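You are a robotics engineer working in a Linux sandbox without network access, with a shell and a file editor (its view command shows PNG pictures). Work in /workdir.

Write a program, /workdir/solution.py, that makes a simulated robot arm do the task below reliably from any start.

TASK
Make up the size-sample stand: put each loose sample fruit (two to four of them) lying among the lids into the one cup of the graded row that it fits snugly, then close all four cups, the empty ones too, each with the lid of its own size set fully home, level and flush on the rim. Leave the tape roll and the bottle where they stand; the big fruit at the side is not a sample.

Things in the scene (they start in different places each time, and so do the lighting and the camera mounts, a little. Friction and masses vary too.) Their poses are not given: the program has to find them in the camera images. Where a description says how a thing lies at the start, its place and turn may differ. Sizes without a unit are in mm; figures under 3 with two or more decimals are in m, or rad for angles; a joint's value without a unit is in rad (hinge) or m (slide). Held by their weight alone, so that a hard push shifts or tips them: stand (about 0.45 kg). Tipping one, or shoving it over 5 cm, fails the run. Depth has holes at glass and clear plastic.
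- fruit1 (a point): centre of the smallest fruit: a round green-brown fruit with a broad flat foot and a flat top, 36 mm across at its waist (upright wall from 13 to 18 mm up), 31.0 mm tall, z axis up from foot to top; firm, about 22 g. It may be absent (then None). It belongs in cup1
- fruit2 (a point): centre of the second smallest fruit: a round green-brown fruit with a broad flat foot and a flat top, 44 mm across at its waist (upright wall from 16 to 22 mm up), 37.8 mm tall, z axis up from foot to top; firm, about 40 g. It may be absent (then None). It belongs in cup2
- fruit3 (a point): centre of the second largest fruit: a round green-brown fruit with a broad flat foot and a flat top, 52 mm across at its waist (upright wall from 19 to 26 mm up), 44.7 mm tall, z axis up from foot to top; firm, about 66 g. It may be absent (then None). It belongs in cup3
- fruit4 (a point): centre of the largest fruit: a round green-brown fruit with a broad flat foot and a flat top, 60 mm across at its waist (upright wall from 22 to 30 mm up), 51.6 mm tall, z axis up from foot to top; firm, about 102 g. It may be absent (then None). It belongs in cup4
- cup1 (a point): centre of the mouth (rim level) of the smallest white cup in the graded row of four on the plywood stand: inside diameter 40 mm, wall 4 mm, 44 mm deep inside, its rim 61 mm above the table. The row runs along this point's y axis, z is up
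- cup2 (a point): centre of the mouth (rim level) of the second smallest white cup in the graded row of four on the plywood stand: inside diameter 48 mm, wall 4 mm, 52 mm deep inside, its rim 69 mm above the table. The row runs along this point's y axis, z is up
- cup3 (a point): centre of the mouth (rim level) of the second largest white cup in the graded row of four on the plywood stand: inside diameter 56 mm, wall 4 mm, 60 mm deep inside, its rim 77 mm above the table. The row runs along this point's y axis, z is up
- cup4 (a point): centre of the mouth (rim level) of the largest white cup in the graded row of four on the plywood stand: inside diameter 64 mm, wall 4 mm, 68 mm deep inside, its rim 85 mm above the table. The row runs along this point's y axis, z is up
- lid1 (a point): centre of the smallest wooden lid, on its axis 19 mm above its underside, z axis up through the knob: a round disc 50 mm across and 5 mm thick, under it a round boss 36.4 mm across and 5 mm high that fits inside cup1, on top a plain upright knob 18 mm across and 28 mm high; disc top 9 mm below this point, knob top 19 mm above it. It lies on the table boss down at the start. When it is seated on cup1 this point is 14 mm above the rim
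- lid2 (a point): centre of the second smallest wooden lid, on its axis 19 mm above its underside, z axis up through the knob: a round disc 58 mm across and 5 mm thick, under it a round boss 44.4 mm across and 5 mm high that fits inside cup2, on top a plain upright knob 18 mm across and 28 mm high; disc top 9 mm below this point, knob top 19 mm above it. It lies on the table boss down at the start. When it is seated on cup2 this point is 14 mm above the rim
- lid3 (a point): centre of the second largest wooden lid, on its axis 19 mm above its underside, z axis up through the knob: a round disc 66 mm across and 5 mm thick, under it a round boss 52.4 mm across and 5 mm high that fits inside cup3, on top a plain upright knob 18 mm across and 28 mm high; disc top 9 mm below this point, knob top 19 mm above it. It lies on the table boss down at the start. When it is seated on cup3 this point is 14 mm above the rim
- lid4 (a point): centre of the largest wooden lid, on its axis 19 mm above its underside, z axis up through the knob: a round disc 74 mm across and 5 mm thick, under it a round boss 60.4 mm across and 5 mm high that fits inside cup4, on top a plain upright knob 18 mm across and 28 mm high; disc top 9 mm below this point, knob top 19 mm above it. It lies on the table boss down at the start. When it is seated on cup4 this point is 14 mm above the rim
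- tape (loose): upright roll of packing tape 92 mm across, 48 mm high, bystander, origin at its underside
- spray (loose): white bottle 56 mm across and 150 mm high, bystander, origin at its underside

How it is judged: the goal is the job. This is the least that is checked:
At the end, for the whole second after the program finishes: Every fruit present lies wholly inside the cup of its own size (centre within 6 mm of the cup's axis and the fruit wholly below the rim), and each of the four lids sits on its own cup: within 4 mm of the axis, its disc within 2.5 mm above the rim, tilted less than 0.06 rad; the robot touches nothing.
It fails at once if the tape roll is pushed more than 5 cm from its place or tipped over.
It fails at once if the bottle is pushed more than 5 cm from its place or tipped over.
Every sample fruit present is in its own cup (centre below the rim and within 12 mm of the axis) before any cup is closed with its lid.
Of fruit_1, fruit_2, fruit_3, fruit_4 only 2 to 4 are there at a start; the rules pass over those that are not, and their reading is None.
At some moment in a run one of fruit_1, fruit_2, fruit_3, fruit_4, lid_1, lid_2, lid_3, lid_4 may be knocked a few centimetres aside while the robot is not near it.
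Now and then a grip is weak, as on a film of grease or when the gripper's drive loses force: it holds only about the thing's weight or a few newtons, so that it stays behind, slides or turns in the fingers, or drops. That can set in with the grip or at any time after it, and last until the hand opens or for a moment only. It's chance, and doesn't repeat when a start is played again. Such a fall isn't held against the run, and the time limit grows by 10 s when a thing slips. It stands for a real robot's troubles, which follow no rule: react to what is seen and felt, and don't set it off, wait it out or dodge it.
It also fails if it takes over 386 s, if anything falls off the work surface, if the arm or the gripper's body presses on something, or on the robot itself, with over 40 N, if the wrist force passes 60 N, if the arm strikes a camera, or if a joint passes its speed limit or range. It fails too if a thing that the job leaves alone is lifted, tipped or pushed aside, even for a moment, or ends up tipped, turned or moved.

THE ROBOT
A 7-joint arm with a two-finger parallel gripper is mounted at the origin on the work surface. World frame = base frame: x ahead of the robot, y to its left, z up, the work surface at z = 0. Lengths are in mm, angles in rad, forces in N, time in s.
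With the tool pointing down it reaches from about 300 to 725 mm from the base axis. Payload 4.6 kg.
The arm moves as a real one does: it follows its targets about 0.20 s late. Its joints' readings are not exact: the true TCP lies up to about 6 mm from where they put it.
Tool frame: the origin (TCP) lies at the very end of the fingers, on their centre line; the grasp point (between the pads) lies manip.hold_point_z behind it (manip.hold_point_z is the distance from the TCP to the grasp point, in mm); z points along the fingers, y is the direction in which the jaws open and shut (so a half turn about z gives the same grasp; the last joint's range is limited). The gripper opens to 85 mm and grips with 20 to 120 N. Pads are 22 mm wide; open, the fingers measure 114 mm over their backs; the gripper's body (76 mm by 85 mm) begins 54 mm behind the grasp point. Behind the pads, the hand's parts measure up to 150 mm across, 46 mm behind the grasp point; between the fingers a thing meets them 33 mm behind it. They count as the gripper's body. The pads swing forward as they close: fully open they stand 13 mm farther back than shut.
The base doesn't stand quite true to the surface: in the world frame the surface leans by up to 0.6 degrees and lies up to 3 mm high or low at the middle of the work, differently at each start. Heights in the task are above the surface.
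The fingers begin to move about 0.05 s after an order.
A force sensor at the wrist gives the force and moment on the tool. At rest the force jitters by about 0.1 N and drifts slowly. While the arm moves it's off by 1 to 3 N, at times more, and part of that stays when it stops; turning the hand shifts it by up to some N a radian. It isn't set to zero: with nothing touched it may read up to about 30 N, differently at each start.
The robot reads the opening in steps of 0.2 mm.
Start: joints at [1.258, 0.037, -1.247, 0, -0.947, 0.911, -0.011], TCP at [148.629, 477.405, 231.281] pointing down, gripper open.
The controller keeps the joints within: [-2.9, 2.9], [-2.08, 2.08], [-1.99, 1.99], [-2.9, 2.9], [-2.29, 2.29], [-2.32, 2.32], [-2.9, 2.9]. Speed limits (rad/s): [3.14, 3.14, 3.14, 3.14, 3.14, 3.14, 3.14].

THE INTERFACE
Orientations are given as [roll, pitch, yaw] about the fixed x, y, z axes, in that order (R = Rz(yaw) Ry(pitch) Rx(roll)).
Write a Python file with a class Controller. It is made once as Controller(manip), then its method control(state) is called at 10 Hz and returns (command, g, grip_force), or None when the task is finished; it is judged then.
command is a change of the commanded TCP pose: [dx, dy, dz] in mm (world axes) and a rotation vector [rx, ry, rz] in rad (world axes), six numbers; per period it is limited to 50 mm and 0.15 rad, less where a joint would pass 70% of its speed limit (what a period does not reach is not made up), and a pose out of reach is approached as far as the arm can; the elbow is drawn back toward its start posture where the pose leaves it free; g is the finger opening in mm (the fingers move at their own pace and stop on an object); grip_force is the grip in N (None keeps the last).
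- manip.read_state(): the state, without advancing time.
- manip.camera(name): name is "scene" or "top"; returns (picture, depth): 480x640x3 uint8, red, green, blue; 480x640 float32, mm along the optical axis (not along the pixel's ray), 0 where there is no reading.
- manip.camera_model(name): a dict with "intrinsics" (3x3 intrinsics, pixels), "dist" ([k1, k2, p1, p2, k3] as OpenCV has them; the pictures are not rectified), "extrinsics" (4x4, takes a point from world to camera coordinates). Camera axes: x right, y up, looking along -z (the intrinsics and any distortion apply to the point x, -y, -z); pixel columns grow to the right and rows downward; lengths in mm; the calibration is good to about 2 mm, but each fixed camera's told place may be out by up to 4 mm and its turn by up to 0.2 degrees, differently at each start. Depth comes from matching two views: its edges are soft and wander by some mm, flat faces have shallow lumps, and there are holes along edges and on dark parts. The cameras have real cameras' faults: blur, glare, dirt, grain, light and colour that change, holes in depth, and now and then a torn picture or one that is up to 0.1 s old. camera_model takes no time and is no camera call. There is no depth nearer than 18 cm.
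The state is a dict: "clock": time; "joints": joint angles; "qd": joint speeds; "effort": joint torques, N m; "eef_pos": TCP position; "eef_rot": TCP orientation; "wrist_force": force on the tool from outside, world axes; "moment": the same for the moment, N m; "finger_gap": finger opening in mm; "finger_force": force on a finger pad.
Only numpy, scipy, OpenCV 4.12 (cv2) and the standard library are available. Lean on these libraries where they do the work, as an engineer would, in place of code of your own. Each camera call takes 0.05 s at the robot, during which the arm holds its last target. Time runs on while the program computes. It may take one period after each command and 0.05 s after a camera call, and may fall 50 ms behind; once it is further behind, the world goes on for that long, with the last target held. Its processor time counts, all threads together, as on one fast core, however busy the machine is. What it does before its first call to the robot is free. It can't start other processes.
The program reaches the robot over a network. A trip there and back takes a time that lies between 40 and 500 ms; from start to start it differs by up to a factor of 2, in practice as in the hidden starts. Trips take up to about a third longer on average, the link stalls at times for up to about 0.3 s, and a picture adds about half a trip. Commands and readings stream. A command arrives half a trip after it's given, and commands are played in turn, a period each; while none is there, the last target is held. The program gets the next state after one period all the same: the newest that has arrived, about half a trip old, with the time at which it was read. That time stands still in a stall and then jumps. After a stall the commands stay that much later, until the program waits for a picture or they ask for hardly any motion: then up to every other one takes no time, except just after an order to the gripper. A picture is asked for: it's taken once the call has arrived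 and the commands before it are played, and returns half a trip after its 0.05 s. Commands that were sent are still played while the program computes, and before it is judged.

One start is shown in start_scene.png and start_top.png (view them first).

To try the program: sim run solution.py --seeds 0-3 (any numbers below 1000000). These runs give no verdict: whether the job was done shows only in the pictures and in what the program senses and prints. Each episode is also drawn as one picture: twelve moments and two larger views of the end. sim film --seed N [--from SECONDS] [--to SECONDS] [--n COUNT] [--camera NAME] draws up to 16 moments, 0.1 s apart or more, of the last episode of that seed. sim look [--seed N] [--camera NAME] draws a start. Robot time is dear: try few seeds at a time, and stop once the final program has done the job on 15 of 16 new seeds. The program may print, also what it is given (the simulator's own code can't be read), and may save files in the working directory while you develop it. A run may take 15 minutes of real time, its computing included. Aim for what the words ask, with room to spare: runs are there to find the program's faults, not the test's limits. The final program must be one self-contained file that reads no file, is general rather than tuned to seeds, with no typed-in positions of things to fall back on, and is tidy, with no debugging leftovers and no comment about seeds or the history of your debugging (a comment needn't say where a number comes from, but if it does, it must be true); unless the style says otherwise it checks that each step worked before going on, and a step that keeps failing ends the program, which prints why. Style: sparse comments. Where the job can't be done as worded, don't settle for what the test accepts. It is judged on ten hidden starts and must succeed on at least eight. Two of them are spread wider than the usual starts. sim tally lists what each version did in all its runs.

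View /workdir/start_scene.png

View /workdir/start_top.png

```bash
cd /workdir; ls -la; sim --help; sim run --help; sim look --help; sim film --help; nproc; python3 -c "import cv2,scipy,sys;print(cv2.__version__,scipy.__version__,sys.version)"; python3 -c "import matplotlib"
```

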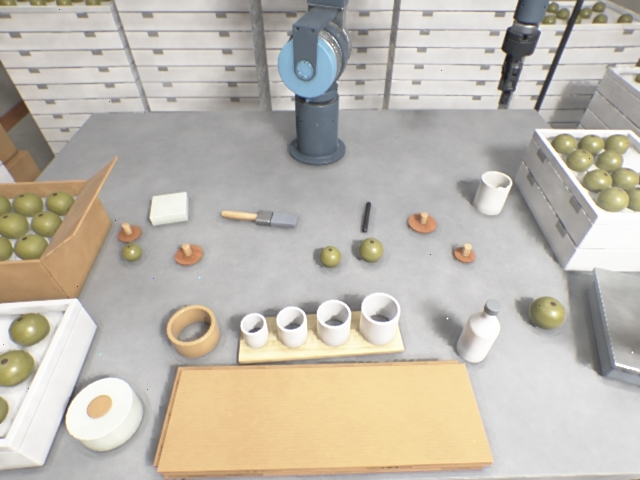

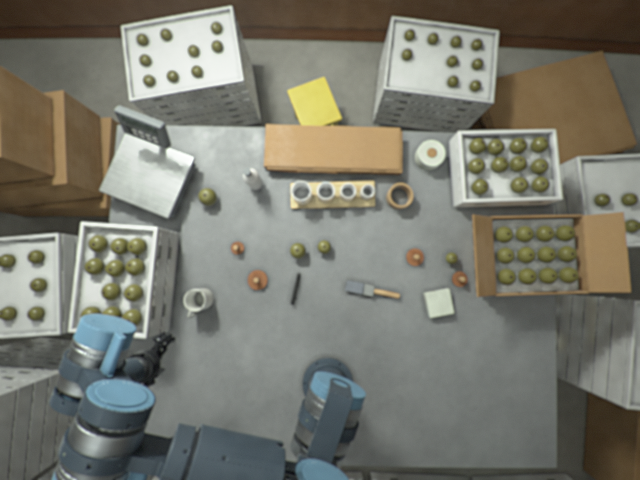

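```text
total 776
drwxr-xr-x  3 agent agent   4096 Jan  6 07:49 .
drwxr-xr-x 23 root  root    4096 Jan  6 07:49 ..
drwxr-xr-x  2 agent agent   4096 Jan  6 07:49 pics
-rw-r--r--  1 agent agent 377172 Jan  1  1970 start_scene.png
-rw-r--r--  1 agent agent 400156 Jan  1  1970 start_top.png
usage: sim [-h] {run,look,film,tally} ...

positional arguments:
  {run,look,film,tally}

options:
  -h, --help            show this help message and exit
usage: sim run [-h] [--seeds SEEDS] [--film] program

positional arguments:
  program

options:
  -h, --help     show this help message and exit
  --seeds SEEDS
  --film
usage: sim look [-h] [--seed SEED] [--camera CAMERA]

options:
  -h, --help       show this help message and exit
  --seed SEED
  --camera CAMERA
usage: sim film [-h] [--seed SEED] [--from START] [--to STOP] [--n N]
                [--camera CAMERA]

options:
  -h, --help       show this help message and exit
  --seed SEED
  --from START
  --to STOP
  --n N
  --camera CAMERA
4
4.12.0 1.16.1 3.13.15 (main, Aug  5 2026, 12:25:43) [GCC 15.3.0]
Traceback (most recent call last):
  File "<string>", line 1, in <module>
    import matplotlib
ModuleNotFoundError: No module named 'matplotlib'
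```

```bash
cd /workdir; for s in 1 2 3 4 5 6; do sim look --seed $s; done; ls pics; sim tally
```

```bash
cd /workdir; mkdir -p d; cat > grab.py <<'E'
import numpy as np, pickle, time, os
class Controller:
    def __init__(s, m):
        s.m=m; s.n=0
        print([a for a in dir(m) if not a.startswith('_')], m.hold_point_z)
    def control(s, st):
        m=s.m
        print(st)
        D={'st':st}
        for c in ('scene','top'):
            D[c+'_model']=m.camera_model(c); print(D[c+'_model'])
            D[c]=[]
            for i in range(5):
                D[c].append(m.camera(c)); print(m.read_state()['clock'])
        k=len(os.listdir('d'))
        pickle.dump(D,open('d/g%d_%d.pkl'%(k,os.getpid()),'wb'))
        return None
E
sim run grab.py --seeds 0; ls d
```

```text
picture: /workdir/pics/look_1.png
picture: /workdir/pics/look_2.png
picture: /workdir/pics/look_3.png
picture: /workdir/pics/look_4.png
picture: /workdir/pics/look_5.png
picture: /workdir/pics/look_6.png
look_1.png
look_2.png
look_3.png
look_4.png
look_5.png
look_6.png
no runs yet
```

```text
seed 0: ran (7.4 s)
  peaks (forces smoothed over 0.04 s; joint_speed as a share of its limit): {'wrist_N': 0.03, 'joint_speed': 0.0}
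  printed:
    ['Unreachable', 'camera', 'camera_model', 'hold_point_z', 'read_state'] 18.700000000000003
    {'clock': 0.0, 'joints': array([ 1.25768792e+00,  3.71216660e-02, -1.24718793e+00,  6.35025805e-05,
           -9.47189328e-01,  9.10665623e-01, -1.12764234e-02]), 'qd': array([-0.00355648, -0.0025859 , -0.00314933, -0.00011765,  0.00187161,
            0.00599713,  0.00054447]), 'effort': array([-1.30593991e-01, -5.56471227e+01,  4.82928190e+01, -2.44157481e+00,
            7.12162040e+00,  3.72601191e-04,  6.39667697e-02]), 'eef_pos': array([148.55155936, 477.2414567 , 231.05773554]), 'eef_rot': array([-3.14152531e+00,  5.71171980e-04,  1.26894843e+00]), 'wrist_force': array([  7.85459641,  15.39814538, -25.81113266]), 'moment': array([ 0.37868316, -0.47693821, -0.17122833]), 'finger_force': 0.0, 'finger_gap': 85.412}
    {'intrinsics': array([[391.65,   0.  , 327.07],
           [  0.  , 391.16, 241.83],
           [  0.  ,   0.  ,   1.  ]]), 'dist': array([-0.05285,  0.06207,  0.00023,  0.00036, -0.02104]), 'extrinsics': array([[ 2.01947465e-02,  9.99743264e-01,  1.02751200e-02,
            -2.80700589e+01],
           [-7.33581523e-01,  7.83398152e-03,  6.79556309e-01,
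             3.21643989e+02],
           [ 6.79301348e-01, -2.12611056e-02,  7.33551392e-01,
            -1.27367383e+03],
           [ 0.00000000e+00,  0.00000000e+00,  0.00000000e+00,
             1.00000000e+00]])}
    0.4417
    1.0583
    1.6333
    2.2583
    2.8583
    {'intrinsics': array([[333.71428571,   0.        , 323.5       ],
           [  0.        , 333.71428571, 245.78571429],
           [  0.        ,   0.        ,   1.        ]]), 'dist': array([-0.0309,  0.    ,  0.    ,  0.    ,  0.    ]), 'extrinsics': array([[-5.91853822e-03, -9.99976726e-01, -3.39374000e-03,
             5.58056140e+00],
           [ 9.93974654e-01, -6.25440486e-03,  1.09431574e-01,
            -5.23476291e+02],
           [-1.09450253e-01, -2.72561660e-03,  9.93988538e-01,
            -1.16404906e+03],
           [ 0.00000000e+00,  0.00000000e+00,  0.00000000e+00,
             1.00000000e+00]])}
    3.4667
    4.075
    4.6667
    5.2833
    5.9083
1 run
g0_1217.pkl
```

```bash
cd /workdir; python3 -c "
import cv2,numpy as np
I=[cv2.imread(f'pics/look_{i}.png') for i in range(1,7)]
print(I[0].shape)
cv2.imwrite('m.png',np.vstack([np.hstack(I[i:i+2]) for i in (0,2,4)]))
import pickle,glob
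D=pickle.load(open(glob.glob('d/g0*')[0],'rb'))
o=[]
for c in ('scene','top'):
  im,d=D[c][0]
  v=cv2.applyColorMap(np.clip((d-500)/1000*255,0,255).astype('u1'),cv2.COLORMAP_TURBO);v[d==0]=0
  o.append(np.hstack([im[...,::-1],v]))
cv2.imwrite('m2.png',np.vstack(o))
"
```

View /workdir/m.png

View /workdir/m2.png

```text
(480, 640, 3)
```

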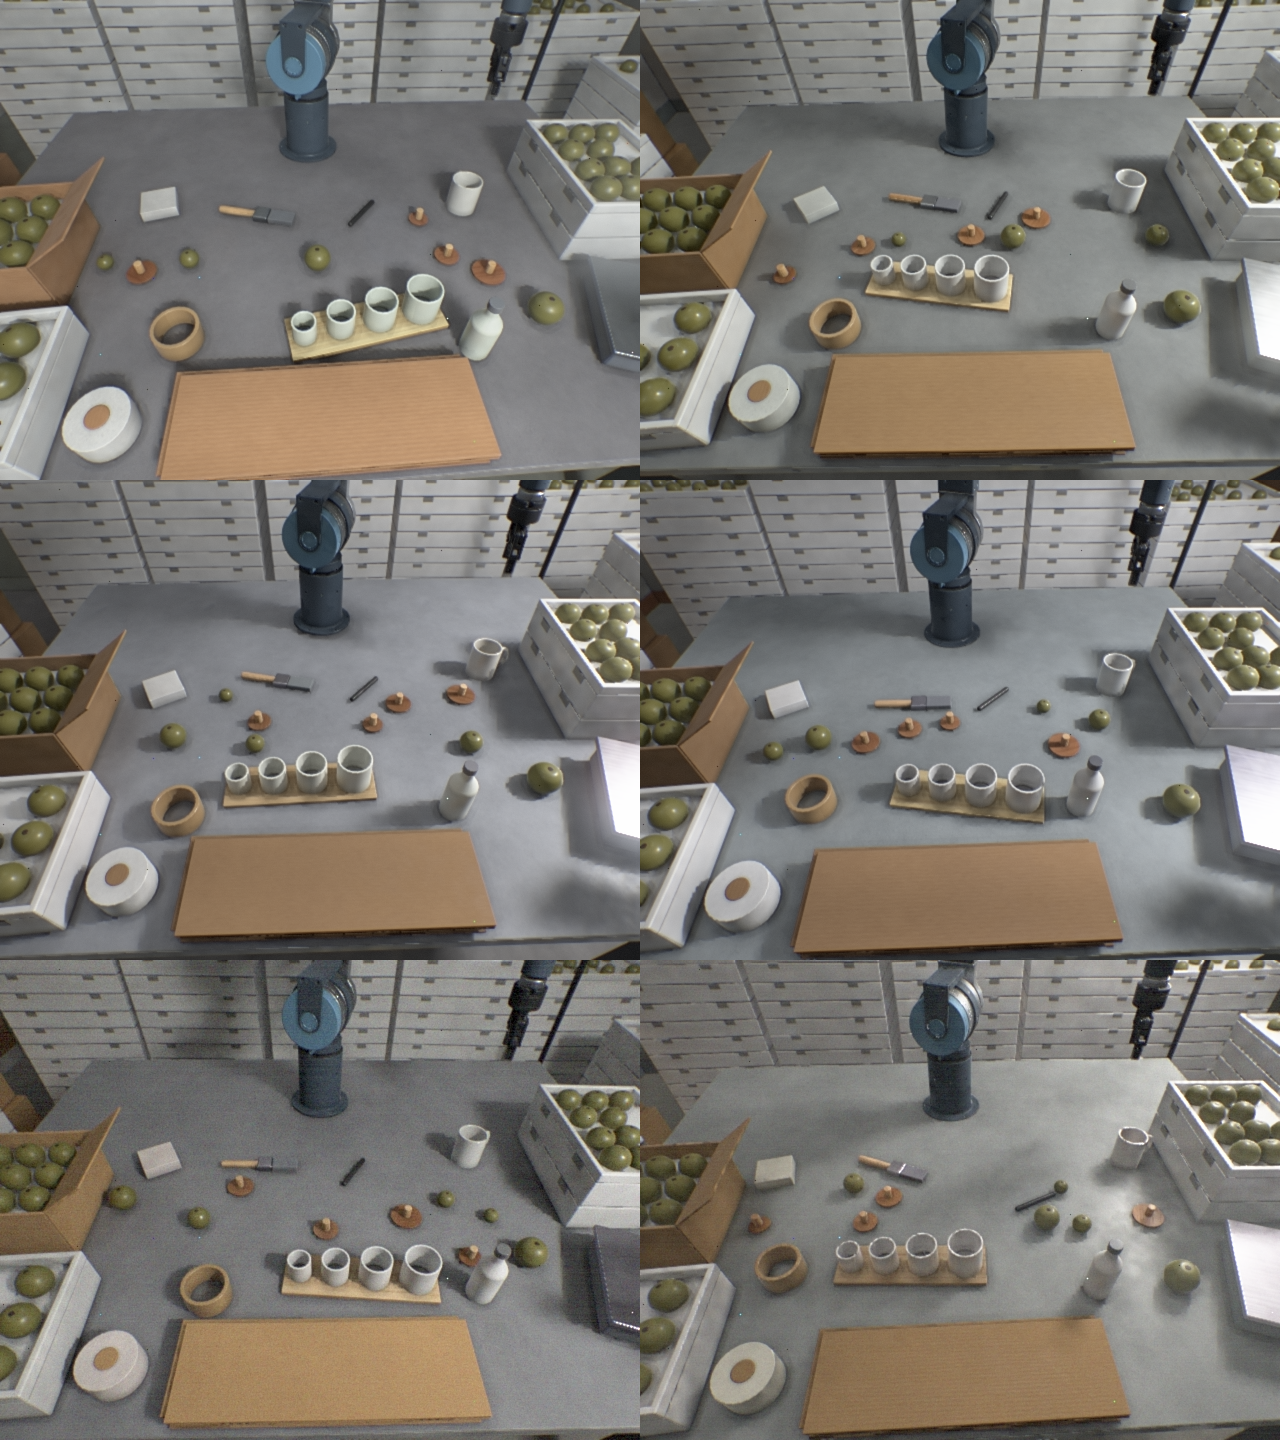

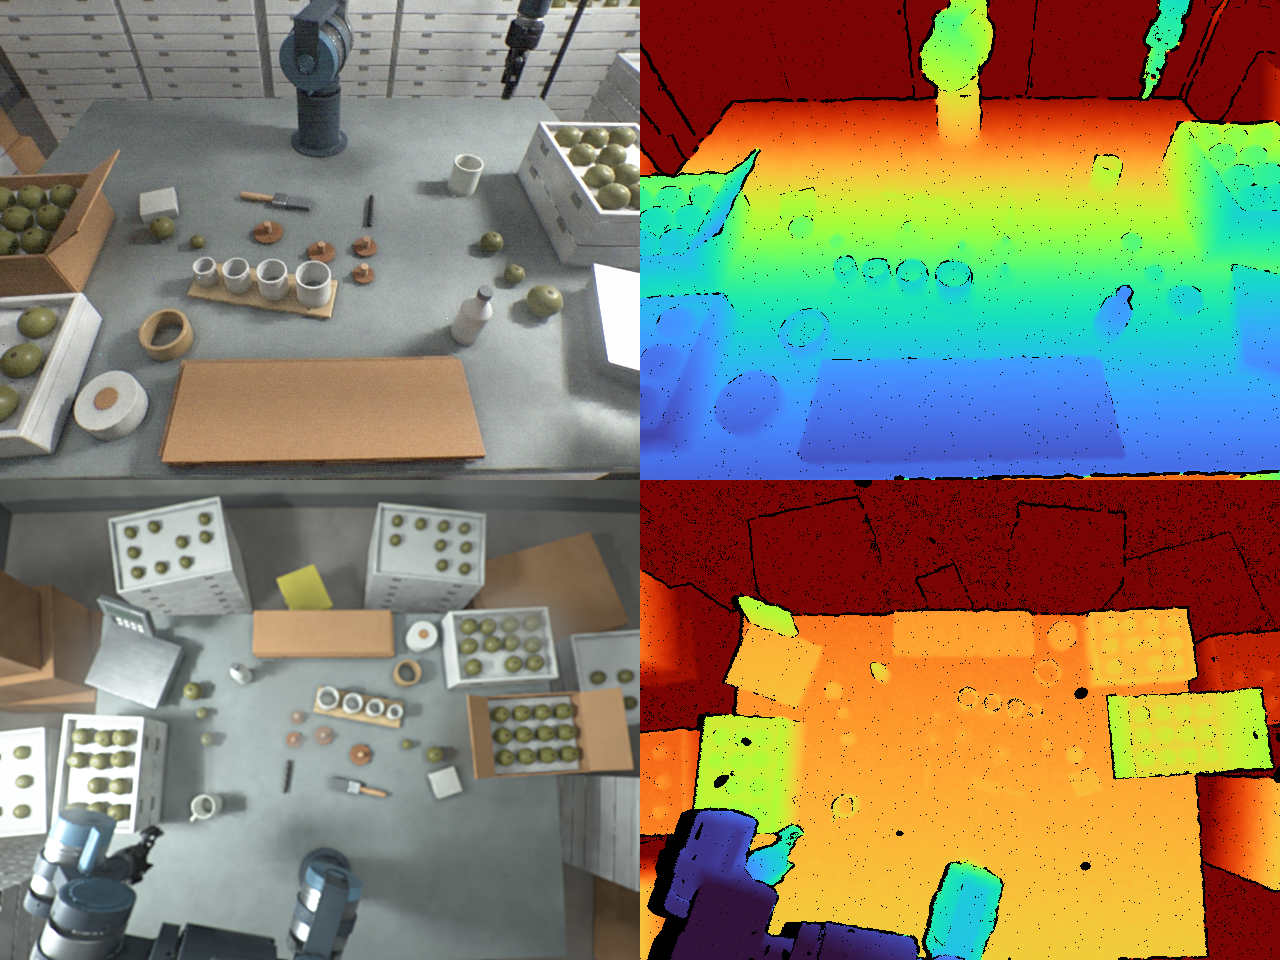

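```bash
cd /workdir; cat > grab.py <<'E'
import numpy as np, pickle, time, os
class Controller:
    def __init__(s, m):
        s.m=m
    def control(s, st):
        m=s.m
        D={'st':st}
        for c,n in (('scene',3),('top',2)):
            D[c+'_model']=m.camera_model(c)
            D[c]=[m.camera(c) for i in range(n)]
        k=len(os.listdir('d'))
        pickle.dump(D,open('d/g%d_%d.pkl'%(k,os.getpid()),'wb'))
        print(k,os.getpid())
        return None
E
for s in 1 2 3 4 5 6 7 8 9 10 11; do sim run grab.py --seeds $s | head -1; done; ls d
cat > v.py <<'E'
import cv2,numpy as np,pickle,glob
def load(k): return pickle.load(open(glob.glob(f'd/g{k}_*')[0],'rb'))
def cloud(M,d):
    u,v=np.meshgrid(np.arange(640.),np.arange(480.))
    n=cv2.undistortPoints(np.stack([u,v],-1).reshape(-1,1,2),M['intrinsics'],M['dist']).reshape(480,640,2)
    P=np.stack([n[...,0]*d,-n[...,1]*d,-d],-1)
    T=np.linalg.inv(M['extrinsics'])
    return P@T[:3,:3].T+T[:3,3]
def cm(z,a,b):
    v=cv2.applyColorMap(np.clip(np.nan_to_num((z-a)/(b-a))*255,0,255).astype('u1'),cv2.COLORMAP_TURBO);v[np.isnan(z)]=0;return v
E
python3 -c "
from v import *
D=load(0);o=[]
for c in ('scene','top'):
  print(np.linalg.inv(D[c+'_model']['extrinsics'])[:3,3])
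  ds=np.array([f[1] for f in D[c]]);ds[ds==0]=np.nan
  o.append(np.hstack([cm(cloud(D[c+'_model'],d)[...,2],-10,10) for d in (ds[0],np.nanmean(ds,0))]))
  if c=='scene': z=cloud(D[c+'_model'],np.nanmean(ds,0))[...,2]
cv2.imwrite('m.png',np.vstack(o))
im=np.mean([f[0] for f in D['scene']],0).astype('u1')[...,::-1]
r=lambda a:cv2.resize(a[200:330,130:400],None,fx=4.5,fy=4.5,interpolation=cv2.INTER_CUBIC)
cv2.imwrite('m2.png',np.vstack([r(im),r(cm(z,-10,90))]))
" 2>/dev/null
```

View /workdir/m.png

View /workdir/m2.png

```text
seed 1: ran (3.61 s)
seed 2: ran (3.75 s)
seed 3: ran (3.53 s)
seed 4: ran (4.48 s)
seed 5: ran (3.39 s)
seed 6: ran (3.64 s)
seed 7: ran (3.22 s)
seed 8: ran (3.68 s)
seed 9: ran (4.13 s)
seed 10: ran (4.6 s)
seed 11: ran (3.56 s)
g0_1217.pkl
g10_4081.pkl
g11_4357.pkl
g1_1714.pkl
g2_1951.pkl
g3_2227.pkl
g4_2503.pkl
g5_2779.pkl
g6_3016.pkl
g7_3292.pkl
g8_3568.pkl
g9_3844.pkl
[1101.72730219   -1.53661444  716.0184299 ]
[ 3.92949731e+02 -8.66352555e-01  1.21435519e+03]
```

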